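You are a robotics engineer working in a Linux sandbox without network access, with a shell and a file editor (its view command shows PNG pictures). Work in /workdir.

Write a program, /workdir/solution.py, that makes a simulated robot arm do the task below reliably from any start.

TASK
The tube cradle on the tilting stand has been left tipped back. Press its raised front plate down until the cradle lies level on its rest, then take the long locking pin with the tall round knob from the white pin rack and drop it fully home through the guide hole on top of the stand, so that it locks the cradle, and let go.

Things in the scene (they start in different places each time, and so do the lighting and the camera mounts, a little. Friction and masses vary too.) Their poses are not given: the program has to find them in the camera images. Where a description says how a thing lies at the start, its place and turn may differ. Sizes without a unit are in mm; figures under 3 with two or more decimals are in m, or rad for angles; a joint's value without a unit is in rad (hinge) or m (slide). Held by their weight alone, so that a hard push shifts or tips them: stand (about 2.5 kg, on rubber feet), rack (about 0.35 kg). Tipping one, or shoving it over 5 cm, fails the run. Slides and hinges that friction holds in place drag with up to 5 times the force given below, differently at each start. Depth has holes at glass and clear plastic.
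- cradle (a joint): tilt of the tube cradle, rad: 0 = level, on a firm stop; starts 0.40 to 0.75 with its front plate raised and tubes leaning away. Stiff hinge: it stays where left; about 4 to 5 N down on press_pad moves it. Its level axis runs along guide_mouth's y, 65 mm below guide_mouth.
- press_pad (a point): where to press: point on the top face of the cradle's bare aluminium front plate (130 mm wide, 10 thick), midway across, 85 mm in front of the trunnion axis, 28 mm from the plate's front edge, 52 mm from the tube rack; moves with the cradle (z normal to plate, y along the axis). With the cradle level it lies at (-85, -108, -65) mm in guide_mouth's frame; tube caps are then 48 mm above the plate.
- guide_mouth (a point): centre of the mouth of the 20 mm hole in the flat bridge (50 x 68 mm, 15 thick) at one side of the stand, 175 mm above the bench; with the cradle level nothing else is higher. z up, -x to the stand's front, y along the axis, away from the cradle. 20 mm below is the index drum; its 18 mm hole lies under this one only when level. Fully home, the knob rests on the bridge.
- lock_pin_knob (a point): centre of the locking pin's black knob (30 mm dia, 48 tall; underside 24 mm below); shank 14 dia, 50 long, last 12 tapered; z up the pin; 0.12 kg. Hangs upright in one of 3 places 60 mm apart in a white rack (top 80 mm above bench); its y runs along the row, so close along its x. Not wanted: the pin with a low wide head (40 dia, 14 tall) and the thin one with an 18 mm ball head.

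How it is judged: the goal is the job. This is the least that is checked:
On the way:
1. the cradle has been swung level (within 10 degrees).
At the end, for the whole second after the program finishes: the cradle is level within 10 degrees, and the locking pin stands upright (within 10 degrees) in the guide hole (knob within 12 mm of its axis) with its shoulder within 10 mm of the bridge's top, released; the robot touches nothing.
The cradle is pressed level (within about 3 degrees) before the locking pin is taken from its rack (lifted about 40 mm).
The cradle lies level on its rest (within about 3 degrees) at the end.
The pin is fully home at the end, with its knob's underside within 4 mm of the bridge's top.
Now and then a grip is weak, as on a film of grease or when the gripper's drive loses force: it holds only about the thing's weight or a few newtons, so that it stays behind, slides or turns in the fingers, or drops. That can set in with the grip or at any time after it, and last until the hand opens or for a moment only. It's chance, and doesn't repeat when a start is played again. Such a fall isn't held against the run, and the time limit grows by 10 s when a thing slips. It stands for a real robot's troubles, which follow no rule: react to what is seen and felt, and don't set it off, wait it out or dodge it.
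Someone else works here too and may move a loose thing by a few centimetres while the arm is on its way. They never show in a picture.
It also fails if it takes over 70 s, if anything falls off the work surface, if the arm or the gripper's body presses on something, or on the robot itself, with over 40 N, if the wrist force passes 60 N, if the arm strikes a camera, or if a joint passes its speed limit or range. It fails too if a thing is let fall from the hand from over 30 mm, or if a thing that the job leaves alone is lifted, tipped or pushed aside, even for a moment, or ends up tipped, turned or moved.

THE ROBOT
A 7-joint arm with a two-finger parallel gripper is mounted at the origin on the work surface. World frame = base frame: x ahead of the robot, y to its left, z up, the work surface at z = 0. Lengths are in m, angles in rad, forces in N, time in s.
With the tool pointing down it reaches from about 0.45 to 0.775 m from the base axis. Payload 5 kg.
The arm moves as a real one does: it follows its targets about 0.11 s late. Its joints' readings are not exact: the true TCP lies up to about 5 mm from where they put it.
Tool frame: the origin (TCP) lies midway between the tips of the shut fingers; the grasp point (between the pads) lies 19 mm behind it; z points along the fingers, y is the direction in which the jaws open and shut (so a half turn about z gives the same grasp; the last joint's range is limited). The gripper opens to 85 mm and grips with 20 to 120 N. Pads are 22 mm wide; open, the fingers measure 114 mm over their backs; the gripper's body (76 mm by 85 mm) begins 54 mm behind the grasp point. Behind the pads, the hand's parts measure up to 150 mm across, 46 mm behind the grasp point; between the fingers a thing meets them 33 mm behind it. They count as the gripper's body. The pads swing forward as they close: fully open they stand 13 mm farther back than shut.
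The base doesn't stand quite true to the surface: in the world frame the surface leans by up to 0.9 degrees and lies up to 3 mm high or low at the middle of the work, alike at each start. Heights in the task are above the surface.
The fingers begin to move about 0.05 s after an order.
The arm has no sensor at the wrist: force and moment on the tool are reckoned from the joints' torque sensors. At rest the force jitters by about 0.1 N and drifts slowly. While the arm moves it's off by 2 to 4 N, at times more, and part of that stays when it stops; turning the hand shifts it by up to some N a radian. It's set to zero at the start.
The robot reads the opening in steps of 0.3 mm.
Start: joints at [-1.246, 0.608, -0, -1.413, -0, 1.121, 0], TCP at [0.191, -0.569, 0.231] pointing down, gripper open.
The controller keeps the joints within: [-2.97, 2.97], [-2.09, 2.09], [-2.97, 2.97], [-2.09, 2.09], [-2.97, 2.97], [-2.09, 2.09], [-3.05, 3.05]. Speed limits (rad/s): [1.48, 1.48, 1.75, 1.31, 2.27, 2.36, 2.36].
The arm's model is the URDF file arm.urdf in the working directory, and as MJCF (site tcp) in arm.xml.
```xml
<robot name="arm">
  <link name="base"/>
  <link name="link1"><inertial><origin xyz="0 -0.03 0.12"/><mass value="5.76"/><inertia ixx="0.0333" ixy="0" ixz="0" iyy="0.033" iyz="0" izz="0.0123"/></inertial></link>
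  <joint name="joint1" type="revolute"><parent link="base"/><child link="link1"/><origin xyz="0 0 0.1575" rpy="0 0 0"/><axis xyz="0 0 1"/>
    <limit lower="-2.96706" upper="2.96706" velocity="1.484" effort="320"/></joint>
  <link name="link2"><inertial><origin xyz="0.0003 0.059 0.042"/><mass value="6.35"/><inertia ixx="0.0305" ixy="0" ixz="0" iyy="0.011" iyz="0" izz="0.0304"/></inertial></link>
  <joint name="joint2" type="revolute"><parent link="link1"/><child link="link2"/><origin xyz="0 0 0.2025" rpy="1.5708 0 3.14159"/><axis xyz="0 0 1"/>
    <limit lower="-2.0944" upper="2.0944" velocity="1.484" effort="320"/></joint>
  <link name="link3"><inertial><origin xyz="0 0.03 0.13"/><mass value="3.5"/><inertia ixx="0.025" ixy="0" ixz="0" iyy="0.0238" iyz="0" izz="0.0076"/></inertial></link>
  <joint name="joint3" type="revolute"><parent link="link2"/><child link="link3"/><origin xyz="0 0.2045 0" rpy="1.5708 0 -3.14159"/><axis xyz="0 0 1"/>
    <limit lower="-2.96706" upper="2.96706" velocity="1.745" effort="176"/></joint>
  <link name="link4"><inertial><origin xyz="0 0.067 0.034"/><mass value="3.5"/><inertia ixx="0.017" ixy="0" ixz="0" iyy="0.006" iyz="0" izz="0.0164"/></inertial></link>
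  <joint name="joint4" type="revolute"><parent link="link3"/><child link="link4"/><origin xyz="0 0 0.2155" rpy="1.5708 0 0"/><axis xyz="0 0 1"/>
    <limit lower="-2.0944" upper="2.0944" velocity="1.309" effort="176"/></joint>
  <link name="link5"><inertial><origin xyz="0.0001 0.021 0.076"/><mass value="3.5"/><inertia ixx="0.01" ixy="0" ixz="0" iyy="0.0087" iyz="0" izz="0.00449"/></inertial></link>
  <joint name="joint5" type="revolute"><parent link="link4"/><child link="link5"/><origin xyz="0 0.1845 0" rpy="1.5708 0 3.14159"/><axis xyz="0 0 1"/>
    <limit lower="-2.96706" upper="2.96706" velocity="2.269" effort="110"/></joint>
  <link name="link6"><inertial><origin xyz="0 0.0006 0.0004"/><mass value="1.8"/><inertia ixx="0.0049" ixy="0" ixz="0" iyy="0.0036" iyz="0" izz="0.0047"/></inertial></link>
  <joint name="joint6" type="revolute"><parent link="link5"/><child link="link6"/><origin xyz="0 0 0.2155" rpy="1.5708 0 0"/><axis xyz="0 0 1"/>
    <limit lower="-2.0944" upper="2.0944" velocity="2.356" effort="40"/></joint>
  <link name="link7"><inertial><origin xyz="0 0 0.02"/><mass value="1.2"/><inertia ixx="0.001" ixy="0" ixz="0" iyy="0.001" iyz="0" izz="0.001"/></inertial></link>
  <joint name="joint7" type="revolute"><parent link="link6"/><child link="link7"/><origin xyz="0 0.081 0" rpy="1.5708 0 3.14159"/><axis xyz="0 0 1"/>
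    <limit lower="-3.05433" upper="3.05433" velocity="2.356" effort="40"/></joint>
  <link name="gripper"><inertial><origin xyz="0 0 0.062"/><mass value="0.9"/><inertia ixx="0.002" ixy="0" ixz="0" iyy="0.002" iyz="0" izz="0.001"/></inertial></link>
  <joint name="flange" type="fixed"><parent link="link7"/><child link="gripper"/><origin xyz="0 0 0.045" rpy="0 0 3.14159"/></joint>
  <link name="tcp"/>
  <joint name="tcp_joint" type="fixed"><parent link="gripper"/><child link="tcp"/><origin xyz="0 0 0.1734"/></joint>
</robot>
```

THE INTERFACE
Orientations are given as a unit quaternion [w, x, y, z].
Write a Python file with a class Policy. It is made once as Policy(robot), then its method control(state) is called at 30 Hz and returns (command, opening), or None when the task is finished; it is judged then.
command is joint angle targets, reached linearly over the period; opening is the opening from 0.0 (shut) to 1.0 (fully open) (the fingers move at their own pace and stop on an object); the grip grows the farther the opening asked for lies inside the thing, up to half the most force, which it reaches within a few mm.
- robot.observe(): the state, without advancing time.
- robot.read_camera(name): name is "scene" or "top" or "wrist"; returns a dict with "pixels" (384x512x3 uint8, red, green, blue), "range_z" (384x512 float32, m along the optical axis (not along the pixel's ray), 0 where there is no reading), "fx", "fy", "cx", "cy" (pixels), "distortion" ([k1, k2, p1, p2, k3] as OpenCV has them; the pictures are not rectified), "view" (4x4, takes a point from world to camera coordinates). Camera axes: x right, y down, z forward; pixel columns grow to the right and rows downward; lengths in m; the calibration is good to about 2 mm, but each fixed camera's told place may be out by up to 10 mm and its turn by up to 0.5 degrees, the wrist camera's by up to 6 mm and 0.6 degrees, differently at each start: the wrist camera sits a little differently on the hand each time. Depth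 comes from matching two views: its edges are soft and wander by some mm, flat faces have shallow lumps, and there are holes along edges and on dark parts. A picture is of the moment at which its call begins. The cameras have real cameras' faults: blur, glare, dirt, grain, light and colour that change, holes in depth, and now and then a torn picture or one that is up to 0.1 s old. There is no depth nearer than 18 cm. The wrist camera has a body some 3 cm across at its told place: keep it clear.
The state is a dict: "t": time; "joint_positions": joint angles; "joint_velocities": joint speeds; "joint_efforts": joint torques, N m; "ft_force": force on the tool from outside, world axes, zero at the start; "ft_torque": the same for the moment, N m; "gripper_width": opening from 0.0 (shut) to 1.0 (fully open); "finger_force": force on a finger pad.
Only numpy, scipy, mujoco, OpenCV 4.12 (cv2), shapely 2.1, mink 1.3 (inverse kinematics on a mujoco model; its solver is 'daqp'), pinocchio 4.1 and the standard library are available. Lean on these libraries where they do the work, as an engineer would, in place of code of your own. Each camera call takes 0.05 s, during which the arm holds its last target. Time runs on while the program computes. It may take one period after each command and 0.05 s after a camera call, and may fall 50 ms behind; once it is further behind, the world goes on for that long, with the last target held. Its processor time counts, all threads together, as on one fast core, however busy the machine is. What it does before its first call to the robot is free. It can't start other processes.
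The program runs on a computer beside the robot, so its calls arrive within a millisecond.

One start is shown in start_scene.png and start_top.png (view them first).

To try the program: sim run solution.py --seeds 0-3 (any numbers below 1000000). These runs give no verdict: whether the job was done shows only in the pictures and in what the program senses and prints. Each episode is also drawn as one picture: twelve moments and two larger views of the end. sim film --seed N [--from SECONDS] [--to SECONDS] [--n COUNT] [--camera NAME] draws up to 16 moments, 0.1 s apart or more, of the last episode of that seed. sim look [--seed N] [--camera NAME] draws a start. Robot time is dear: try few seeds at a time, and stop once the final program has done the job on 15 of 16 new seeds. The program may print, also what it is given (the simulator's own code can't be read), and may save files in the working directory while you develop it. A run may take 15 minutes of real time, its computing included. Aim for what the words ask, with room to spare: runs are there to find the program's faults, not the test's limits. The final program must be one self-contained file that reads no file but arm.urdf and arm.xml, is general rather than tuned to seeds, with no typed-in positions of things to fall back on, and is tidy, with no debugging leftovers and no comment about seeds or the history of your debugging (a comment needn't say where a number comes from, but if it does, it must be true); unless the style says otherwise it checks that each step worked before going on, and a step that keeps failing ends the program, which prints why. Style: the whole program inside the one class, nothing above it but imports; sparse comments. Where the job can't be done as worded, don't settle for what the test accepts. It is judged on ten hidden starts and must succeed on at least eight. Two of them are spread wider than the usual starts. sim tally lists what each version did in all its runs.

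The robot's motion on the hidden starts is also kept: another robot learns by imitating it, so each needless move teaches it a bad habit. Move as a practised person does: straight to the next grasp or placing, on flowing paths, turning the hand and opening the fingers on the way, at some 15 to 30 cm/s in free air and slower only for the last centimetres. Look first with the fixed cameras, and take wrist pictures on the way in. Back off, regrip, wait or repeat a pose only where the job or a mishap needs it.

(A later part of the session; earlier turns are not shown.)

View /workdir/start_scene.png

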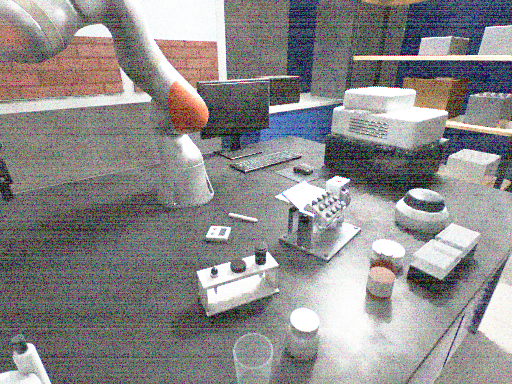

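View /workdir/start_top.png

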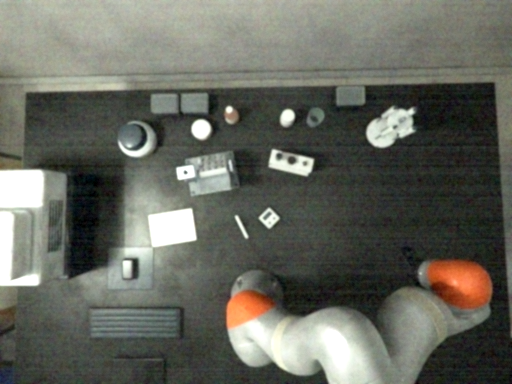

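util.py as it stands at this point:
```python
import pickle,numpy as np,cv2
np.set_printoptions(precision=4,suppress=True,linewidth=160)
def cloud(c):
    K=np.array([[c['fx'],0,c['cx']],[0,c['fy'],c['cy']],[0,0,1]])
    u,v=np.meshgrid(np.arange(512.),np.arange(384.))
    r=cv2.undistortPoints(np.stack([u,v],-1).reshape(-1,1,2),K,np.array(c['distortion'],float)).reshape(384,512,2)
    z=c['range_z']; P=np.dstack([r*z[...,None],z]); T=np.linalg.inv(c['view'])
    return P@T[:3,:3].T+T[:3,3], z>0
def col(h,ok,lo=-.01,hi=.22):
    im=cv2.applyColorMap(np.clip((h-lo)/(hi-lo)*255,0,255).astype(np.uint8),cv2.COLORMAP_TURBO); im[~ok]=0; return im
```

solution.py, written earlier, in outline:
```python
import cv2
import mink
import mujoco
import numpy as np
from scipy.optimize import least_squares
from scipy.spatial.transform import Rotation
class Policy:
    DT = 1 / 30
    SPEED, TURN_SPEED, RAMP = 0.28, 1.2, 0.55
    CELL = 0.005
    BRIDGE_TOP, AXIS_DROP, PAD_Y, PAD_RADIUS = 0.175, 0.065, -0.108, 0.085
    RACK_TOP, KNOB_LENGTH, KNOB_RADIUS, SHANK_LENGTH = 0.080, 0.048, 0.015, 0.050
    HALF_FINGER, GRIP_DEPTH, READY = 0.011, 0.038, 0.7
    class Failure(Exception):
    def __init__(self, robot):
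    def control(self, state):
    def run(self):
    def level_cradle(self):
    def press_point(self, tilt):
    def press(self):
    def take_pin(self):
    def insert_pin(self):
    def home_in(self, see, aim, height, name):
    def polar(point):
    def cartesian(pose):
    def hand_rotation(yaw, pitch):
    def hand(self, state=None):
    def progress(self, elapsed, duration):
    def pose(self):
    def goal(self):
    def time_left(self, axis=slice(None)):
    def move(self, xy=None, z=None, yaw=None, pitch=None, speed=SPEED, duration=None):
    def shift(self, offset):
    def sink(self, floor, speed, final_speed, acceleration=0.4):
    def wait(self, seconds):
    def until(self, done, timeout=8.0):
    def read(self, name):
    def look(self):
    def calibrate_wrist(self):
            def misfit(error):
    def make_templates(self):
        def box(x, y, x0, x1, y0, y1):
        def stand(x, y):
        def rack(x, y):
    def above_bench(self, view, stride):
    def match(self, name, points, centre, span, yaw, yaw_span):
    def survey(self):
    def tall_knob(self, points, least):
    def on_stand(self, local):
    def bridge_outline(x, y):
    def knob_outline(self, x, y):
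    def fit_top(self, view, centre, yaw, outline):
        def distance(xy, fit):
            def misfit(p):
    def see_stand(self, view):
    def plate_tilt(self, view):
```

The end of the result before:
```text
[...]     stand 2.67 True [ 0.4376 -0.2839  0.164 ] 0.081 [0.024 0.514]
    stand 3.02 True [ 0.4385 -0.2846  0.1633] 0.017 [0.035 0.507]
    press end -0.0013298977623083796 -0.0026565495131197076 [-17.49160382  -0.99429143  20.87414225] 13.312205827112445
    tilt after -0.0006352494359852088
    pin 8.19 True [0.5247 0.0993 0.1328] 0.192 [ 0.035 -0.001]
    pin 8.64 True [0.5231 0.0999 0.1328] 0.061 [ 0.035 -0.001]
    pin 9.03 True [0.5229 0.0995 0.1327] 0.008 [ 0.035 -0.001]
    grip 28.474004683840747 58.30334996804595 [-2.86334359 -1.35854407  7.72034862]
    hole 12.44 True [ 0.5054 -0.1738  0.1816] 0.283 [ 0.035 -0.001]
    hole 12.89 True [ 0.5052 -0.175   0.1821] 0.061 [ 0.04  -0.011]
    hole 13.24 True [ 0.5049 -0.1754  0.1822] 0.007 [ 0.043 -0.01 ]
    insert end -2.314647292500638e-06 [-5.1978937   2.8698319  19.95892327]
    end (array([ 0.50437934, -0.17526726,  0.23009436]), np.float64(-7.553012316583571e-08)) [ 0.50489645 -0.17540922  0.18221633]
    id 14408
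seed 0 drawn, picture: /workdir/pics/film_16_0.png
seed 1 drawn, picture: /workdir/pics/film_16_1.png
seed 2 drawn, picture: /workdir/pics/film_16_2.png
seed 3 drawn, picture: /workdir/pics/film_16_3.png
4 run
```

```bash
cd /workdir; cat > v.py <<'E'
from util import *
import sys
R=[];G=[]
for i in sys.argv[1:]:
    log,pics,me=pickle.load(open(f'data/r{i}.pkl','rb'))
    w=[c for n,c,s in pics if n=='wrist' and .3<s['gripper_width']<.36]
    w=w[:2]+w[-2:]
    if w:
      r=np.hstack([np.hstack([c['pixels'][130:384,150:400,::-1],col(c['range_z'],c['range_z']>0,.17,.3)[130:384,150:400]]) for c in w]); R.append(np.pad(r,((0,0),(0,2000-r.shape[1]),(0,0))))
    g=np.full((300,2000,3),255,np.uint8); t=np.array([l[0]['t'] for l in log]); F=np.array([l[0]['ft_force'] for l in log]); X=np.array([l[2][:3,3] for l in log])
    v=np.linalg.norm(np.gradient(X,t,axis=0),axis=1); k=2000/max(20,t[-1])
    for y in range(-30,50,10): cv2.line(g,(0,180-4*y),(2000,180-4*y),(220,220,220))
    for s in range(int(t[-1])+1): cv2.putText(g,str(s),(int(s*k),295),0,.4,(0,0,0))
    for y,c in ((F[:,0],(0,0,255)),(F[:,1],(0,160,0)),(F[:,2],(255,0,0)),(X[:,2]*200-50,(0,0,0)),(v*100,(200,0,200)),(np.array([l[0]['gripper_width'] for l in log])*20-25,(0,160,255))):
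        cv2.polylines(g,[np.c_[t*k,180-4*y].astype(np.int32)],False,c,1,cv2.LINE_AA)
    G.append(g)
if R: cv2.imwrite('o1.png',np.vstack(R))
cv2.imwrite('o2.png',np.vstack(G))
E
python v.py 91332 42113 29297 14408
```

View /workdir/o1.png

View /workdir/o2.png

View /workdir/pics/film_16_2.png

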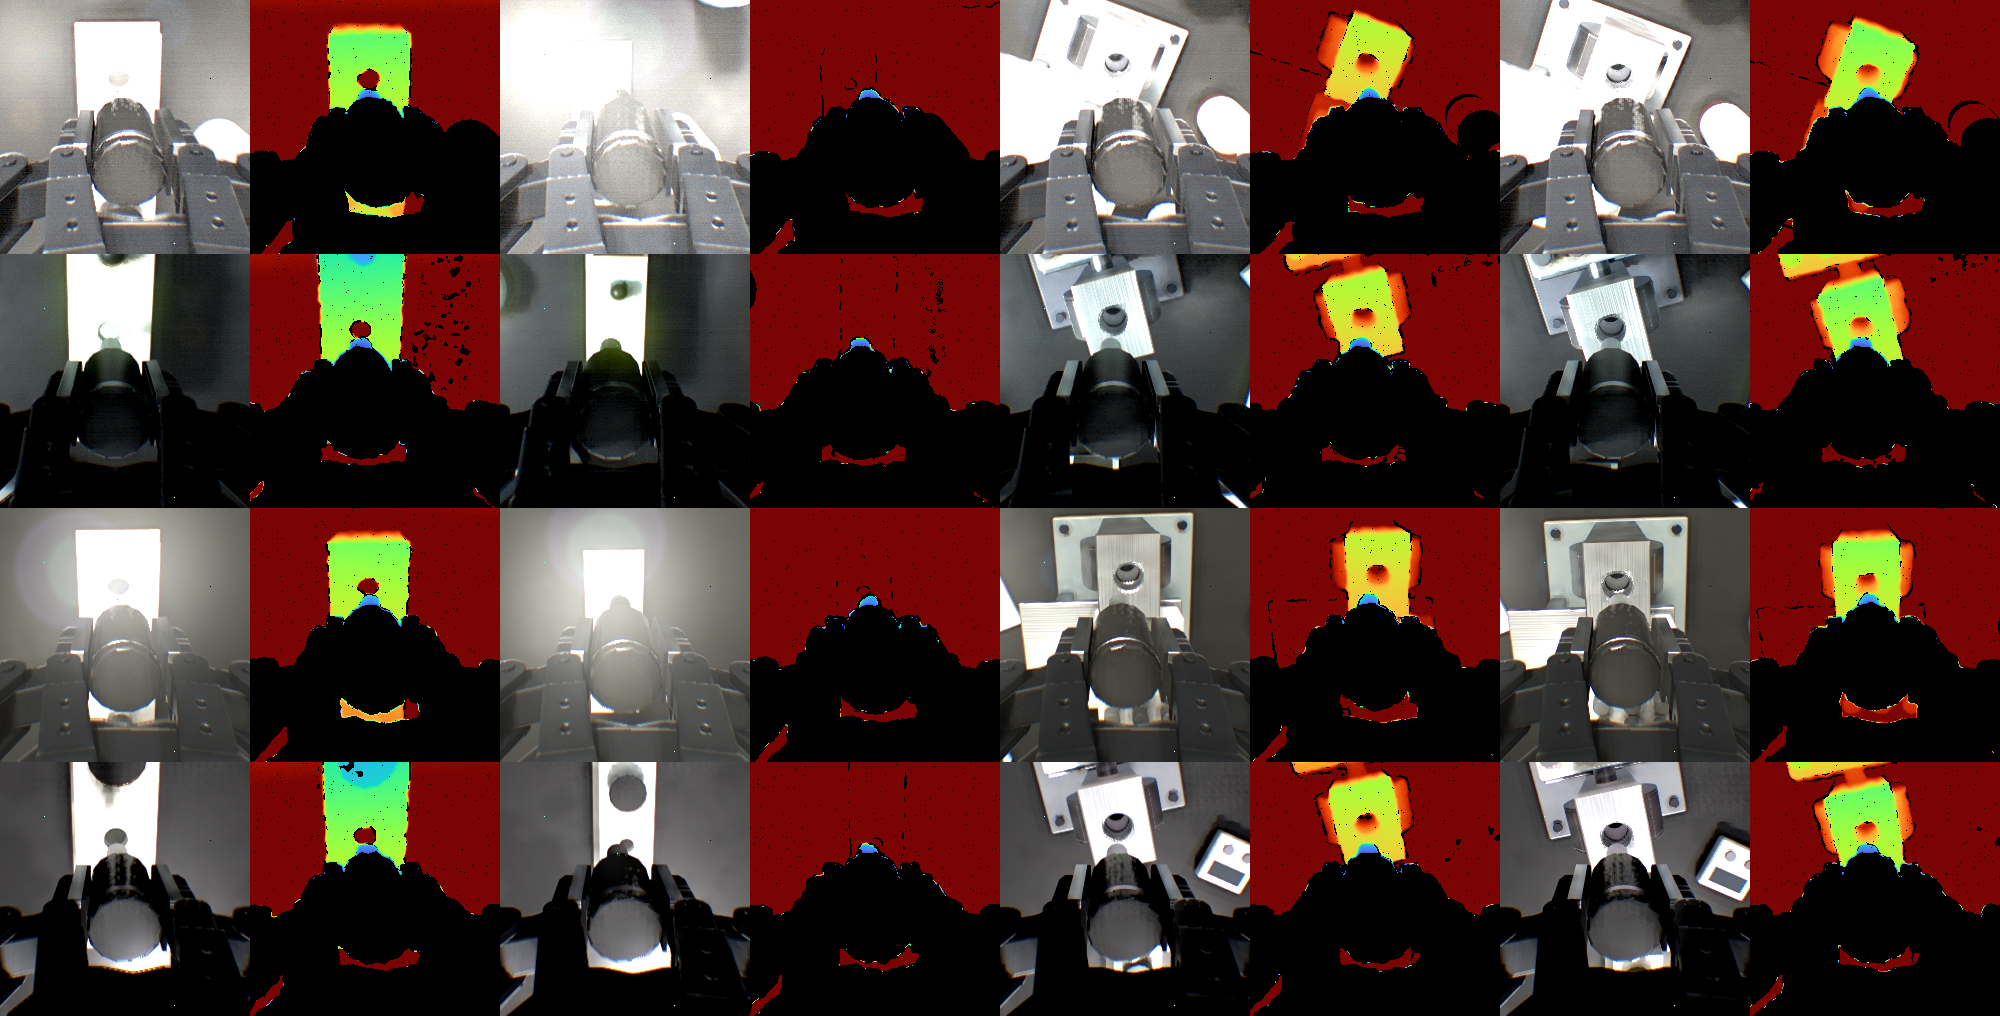

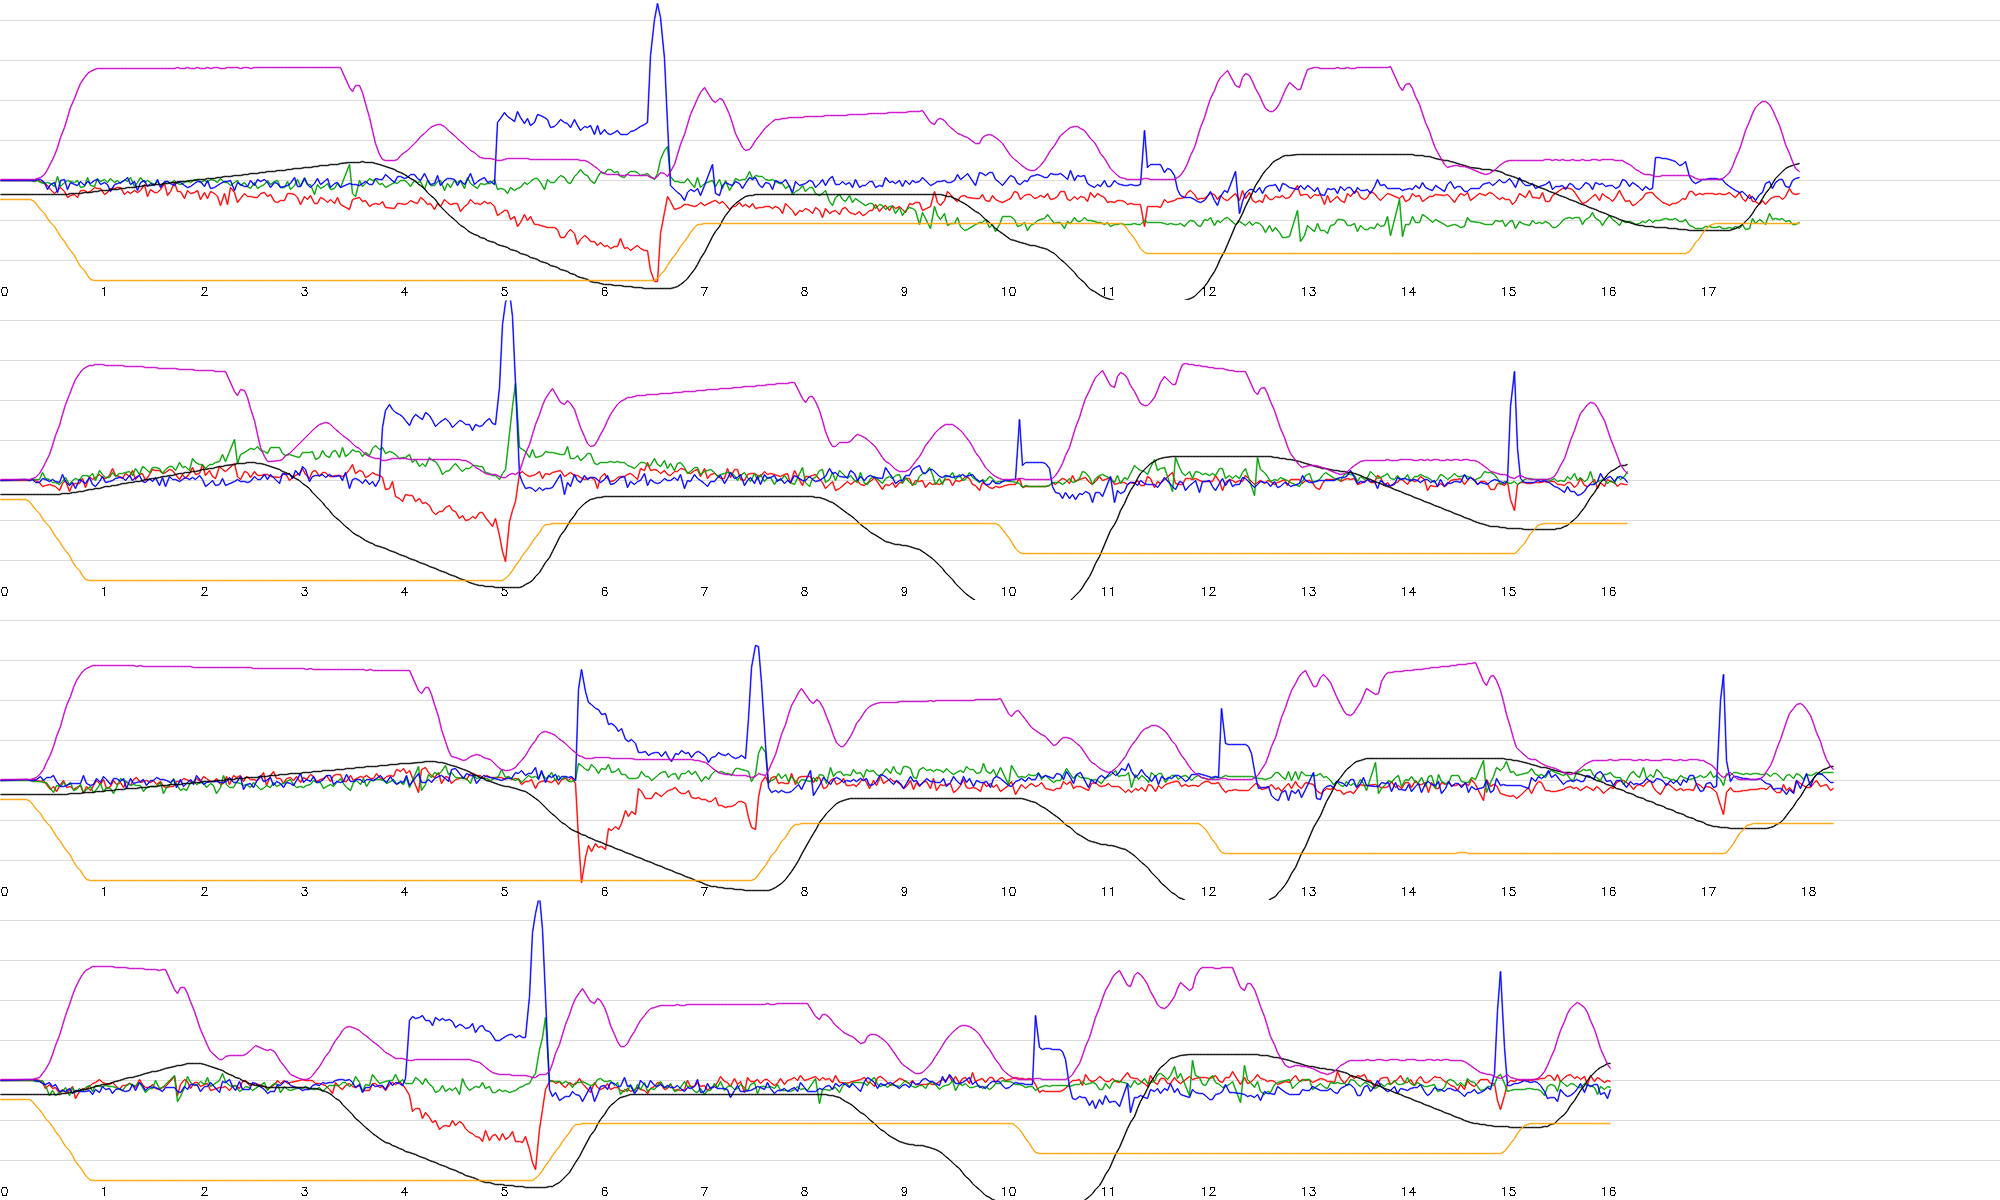

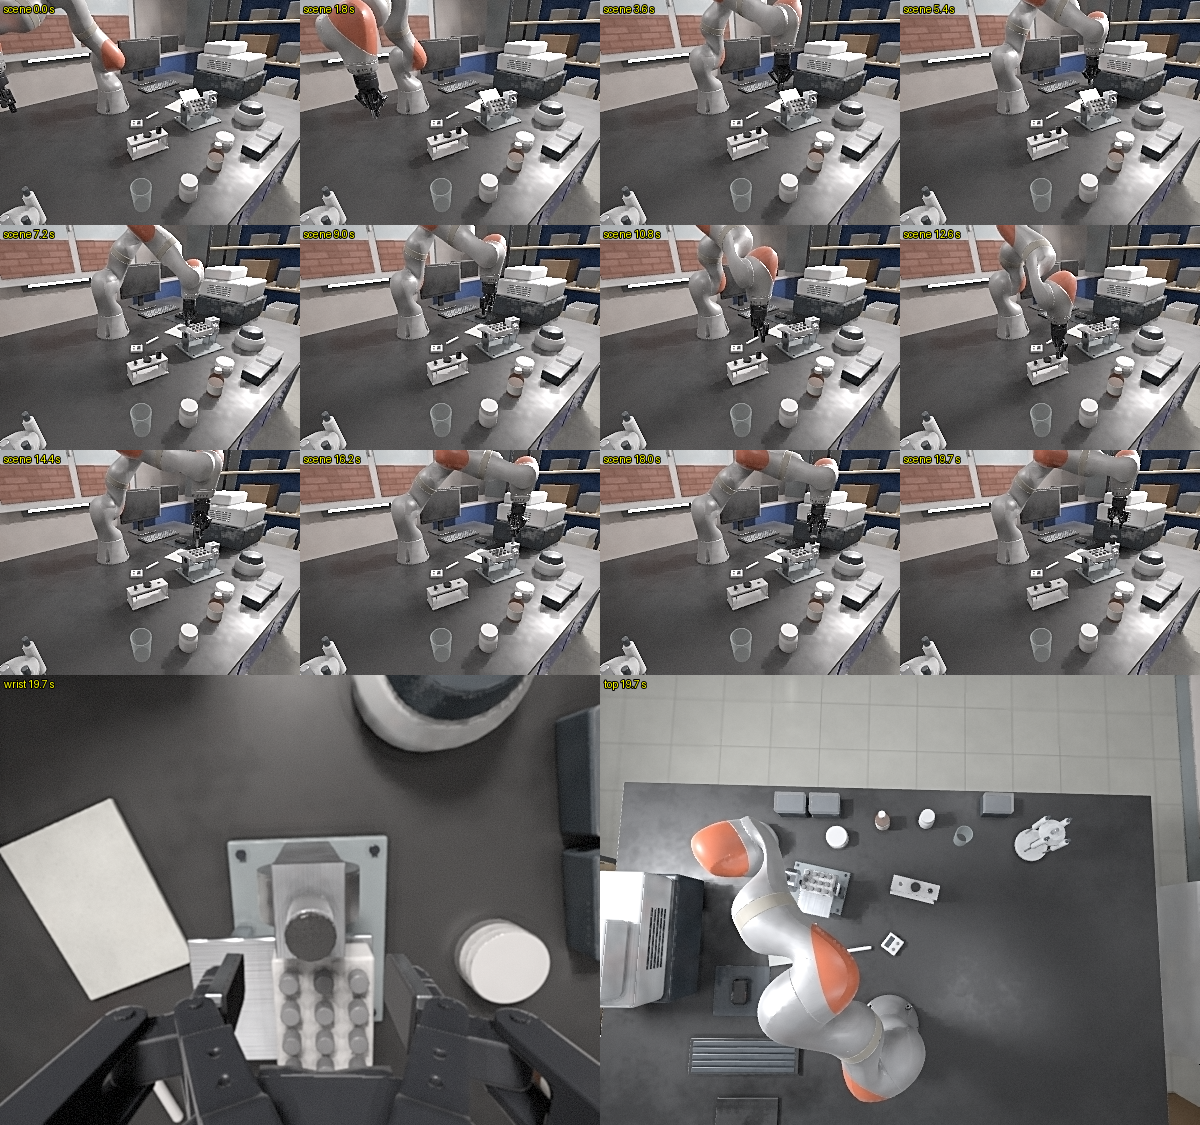

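```bash
cd /workdir; sim film --seed 2 --from 5.1 --to 6.6 --n 16 --camera wrist; python - <<'E'
from util import *
log,pics,me=pickle.load(open(f'data/r29297.pkl','rb'))
for s,p,T,o in log:
    if 5.5<s['t']<6.4 or 7.3<s['t']<7.7: print(round(s['t'],2),p,T[:3,3],s['ft_force'])
E
```

```text
picture: /workdir/pics/part_0_2.png
5.52 [0.4711 0.3005 0.1933] [0.4712 0.3005 0.208 ] [-0.5272  1.7734  0.5446]
5.55 [0.4711 0.3005 0.1904] [0.4712 0.3005 0.2042] [ 0.1327 -0.2126  1.2963]
5.58 [0.4711 0.3005 0.1877] [0.4711 0.3005 0.2006] [-1.0895  1.0229 -0.0942]
5.62 [0.4711 0.3005 0.1853] [0.4711 0.3005 0.1972] [0.0632 0.1397 0.9971]
5.65 [0.4711 0.3005 0.1831] [0.4711 0.3005 0.1941] [0.4551 0.7826 0.8575]
5.68 [0.4711 0.3005 0.1811] [0.4711 0.3005 0.1911] [-0.1534 -0.433   0.6872]
5.72 [0.4711 0.3005 0.1794] [0.4711 0.3005 0.1884] [ 0.5136 -0.3032  0.9487]
5.75 [0.4711 0.3005 0.1777] [0.4711 0.3005 0.186 ] [-0.9364  0.1362 -0.0581]
5.78 [0.4708 0.3006 0.176 ] [0.4709 0.3005 0.1838] [-14.6015   4.2498  22.5729]
5.82 [0.4698 0.3008 0.1744] [0.4702 0.3007 0.1819] [-25.6759   3.5163  27.7285]
5.85 [0.4688 0.301  0.1727] [0.4698 0.3009 0.1801] [-19.3766   2.6311  22.1014]
5.88 [0.4679 0.3012 0.171 ] [0.4697 0.3009 0.1783] [-16.3661   2.2908  19.2533]
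5.92 [0.467  0.3014 0.1694] [0.4692 0.301  0.1765] [-17.787    3.787   18.9081]
5.95 [0.4662 0.3016 0.1677] [0.4686 0.3011 0.1748] [-15.9893   2.9484  17.9587]
5.98 [0.4654 0.3017 0.166 ] [0.4678 0.3013 0.1732] [-16.9721   1.5359  17.5965]
6.02 [0.4646 0.3019 0.1644] [0.4669 0.3015 0.1715] [-16.6818   2.8488  16.2962]
6.05 [0.4639 0.3021 0.1627] [0.4661 0.3016 0.1698] [-17.3461   2.7232  16.536 ]
6.08 [0.4632 0.3022 0.161 ] [0.4653 0.3018 0.1681] [-12.1706   3.883   13.8596]
6.12 [0.4626 0.3024 0.1594] [0.4646 0.302  0.1664] [-12.6      1.9122  14.0466]
6.15 [0.462  0.3025 0.1577] [0.464  0.3021 0.1647] [-11.5974   2.0482  13.286 ]
6.18 [0.4614 0.3026 0.156 ] [0.4633 0.3023 0.1631] [-12.3299   2.7938  12.1582]
6.22 [0.4608 0.3027 0.1544] [0.4626 0.3024 0.1614] [-10.7549   1.3295  12.88  ]
6.25 [0.4603 0.3028 0.1527] [0.462  0.3025 0.1597] [-7.5494  1.3808 10.1161]
6.28 [0.4598 0.3029 0.151 ] [0.4614 0.3027 0.158 ] [-9.1035  0.4237  9.5628]
6.32 [0.4594 0.303  0.1494] [0.4608 0.3028 0.1563] [-7.7601  0.2843 10.2001]
6.35 [0.459  0.3031 0.1477] [0.4603 0.3029 0.1547] [-8.5226  0.2912  9.2064]
6.38 [0.4586 0.3032 0.146 ] [0.46  0.303 0.153] [-2.2041  0.6084  6.9091]
7.32 [0.4575 0.3035 0.1121] [0.457  0.3036 0.1138] [-6.6814  1.1874  5.9118]
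7.35 [0.4575 0.3035 0.1117] [0.457  0.3036 0.1134] [-6.0338  2.9955  5.2839]
7.38 [0.4575 0.3035 0.1113] [0.4571 0.3036 0.113 ] [-5.3783  2.8912  5.6039]
7.42 [0.4575 0.3035 0.1109] [0.4571 0.3036 0.1126] [-5.4251  2.6912  6.1435]
7.45 [0.4575 0.3035 0.1105] [0.4571 0.3036 0.1122] [-5.7656  2.4129  5.4248]
7.48 [0.4575 0.3035 0.1105] [0.4571 0.3035 0.1118] [-9.3342  2.0407 15.3408]
7.52 [0.4575 0.3035 0.1107] [0.4571 0.3036 0.1116] [-11.8109  -0.3235  28.1468]
7.55 [0.4575 0.3035 0.1113] [0.4571 0.3036 0.1114] [-12.4944   1.4255  33.5989]
7.58 [0.4575 0.3035 0.1125] [0.4575 0.304  0.1115] [-4.3769  6.7191 33.4071]
7.62 [0.4575 0.3035 0.1143] [0.4579 0.3043 0.1117] [-0.6149  8.447  24.2957]
7.65 [0.4575 0.3035 0.1169] [0.4581 0.3044 0.112 ] [0.8909 6.9731 8.8493]
7.68 [0.4575 0.3035 0.1203] [0.4578 0.3041 0.1124] [-0.9909 -0.6691 -1.8057]
```

View /workdir/pics/part_0_2.png

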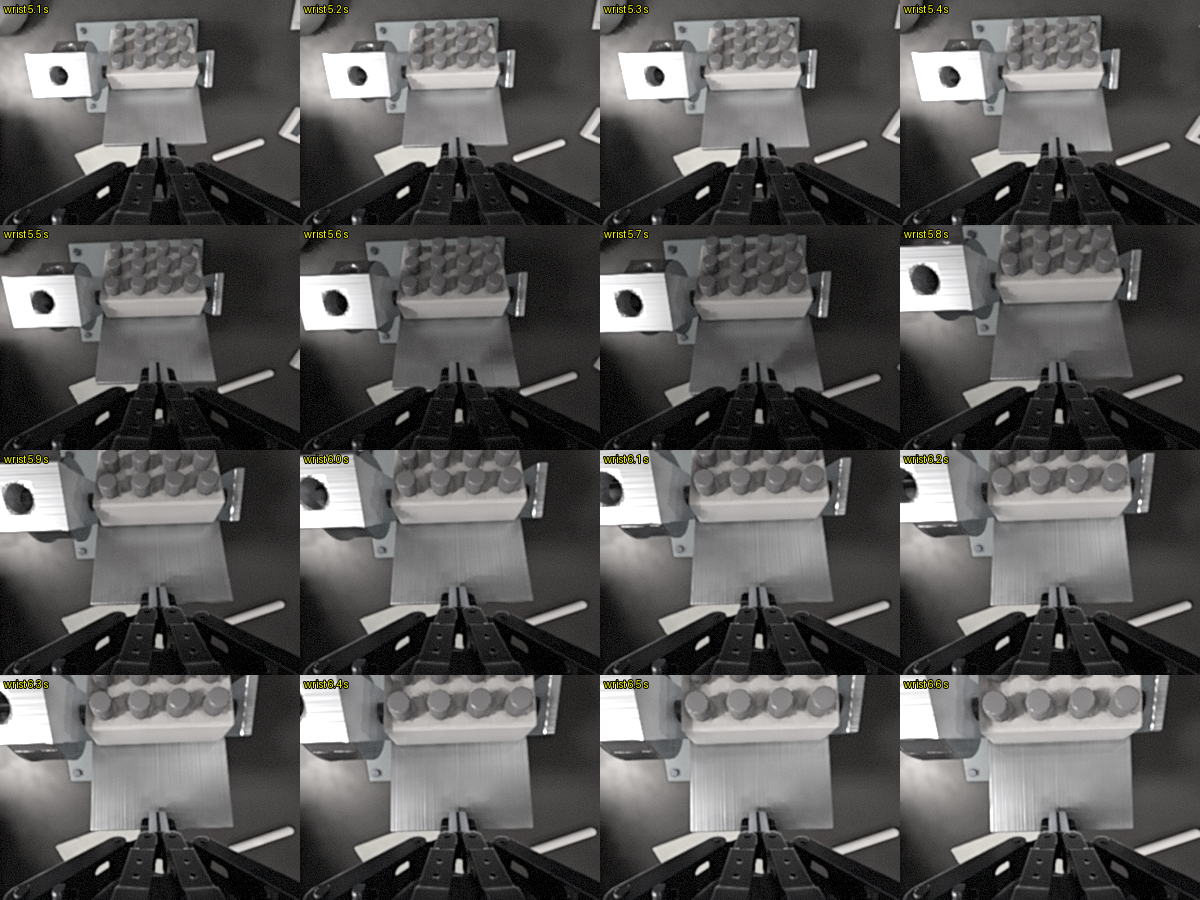

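```bash
cd /workdir; cat > t2.py <<'E'
from solution import *
import pickle,sys
np.set_printoptions(precision=1,suppress=True,linewidth=160)
class R:
    def read_camera(s,n): return s.c
r=R();P=Policy(r)
for i in sys.argv[1:]:
    log,pics,P.mount_error=pickle.load(open(f'data/r{i}.pkl','rb'))
    for n,c,s in pics:
        if n=='wrist' and .3<s['gripper_width']<.36 and s['t']>5:
            r.c=c;P.state=s;v=P.read('wrist');T=P.hand()
            L=(v['points'][180:300,220:320].reshape(-1,3)-T[:3,3])@T[:3,:3]*1000
            L=L[(L[:,2]<72)&(abs(L[:,1])<12)&(abs(L[:,0])<30)]
            print(i,round(s['t'],2),round(T[2,3],3),len(L),np.percentile(L[:,2],[5,25,50,75,95]),np.percentile(L[:,0],[5,50,95]),np.median(L[:,1]).round(1), np.percentile((L[:,0]-66)/(L[:,2]+143)*(143+50)+66,[95]))
E
python t2.py 91332 42113 29297 14408
```

```text
91332 12.28 0.17 166 [30.9 36.9 41.6 51.7 68.8] [-8.2  2.8  4.8] -1.6 [2.]
91332 12.89 0.281 138 [29.4 34.6 38.7 44.8 58.2] [-3.6  3.6  5. ] -0.9 [1.9]
91332 13.91 0.282 147 [29.3 35.3 40.3 47.7 63.2] [-4.1  3.6  5.4] -0.7 [2.4]
91332 14.36 0.277 158 [30.7 35.9 41.4 51.9 66.6] [-6.3  2.9  5. ] -1.0 [2.7]
91332 14.71 0.266 203 [29.7 36.6 42.7 52.4 67.8] [-8.6  2.4  5.1] -1.3 [2.9]
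42113 11.03 0.163 191 [30.8 36.  40.1 46.9 68.4] [-6.5  5.3  6.4] -0.7 [4.3]
42113 11.64 0.278 143 [31.  35.9 39.8 45.5 57.5] [-3.2  5.3  6.5] -0.8 [4.2]
42113 12.46 0.279 149 [30.5 35.1 39.7 45.8 58.2] [-2.3  5.4  6.6] -0.8 [4.3]
42113 12.91 0.275 190 [31.4 36.  41.1 49.4 66.4] [-4.1  4.8  6.4] -0.1 [4.5]
42113 13.26 0.264 189 [32.  37.  41.8 50.3 67. ] [-3.9  5.3  6.4] -0.2 [4.3]
29297 13.05 0.167 206 [27.5 35.9 40.6 48.5 64.7] [-6.2  3.6  5.7] -0.0 [3.4]
29297 13.67 0.276 145 [28.5 35.4 40.  44.5 57.7] [-4.6  4.   5.8] -0.4 [2.9]
29297 14.75 0.277 165 [30.  37.6 41.6 47.5 61.1] [-3.8  4.5  6. ] -0.4 [4.5]
29297 15.2 0.273 166 [27.8 37.1 42.5 48.1 59.6] [-1.4  4.2  6.5] -0.1 [4.4]
29297 15.55 0.262 183 [29.5 38.1 42.8 52.1 66.8] [-7.   3.9  6.5] -0.4 [4.2]
14408 11.19 0.166 179 [31.3 37.2 41.3 51.2 67.6] [-5.7  4.6  5.6] -0.5 [3.8]
14408 11.81 0.281 126 [31.3 37.1 40.5 45.6 59.4] [-0.6  4.5  5.4] -0.3 [3.8]
14408 12.32 0.282 123 [31.9 36.4 40.5 44.1 57.4] [-1.1  4.6  5.5] -0.6 [3.2]
14408 12.78 0.278 185 [31.8 37.5 41.7 49.7 64.9] [-5.2  4.5  5.4] -0.5 [4.4]
14408 13.12 0.266 171 [32.2 37.7 42.3 48.9 66.9] [-6.   4.4  5.3] -0.9 [3.8]
```

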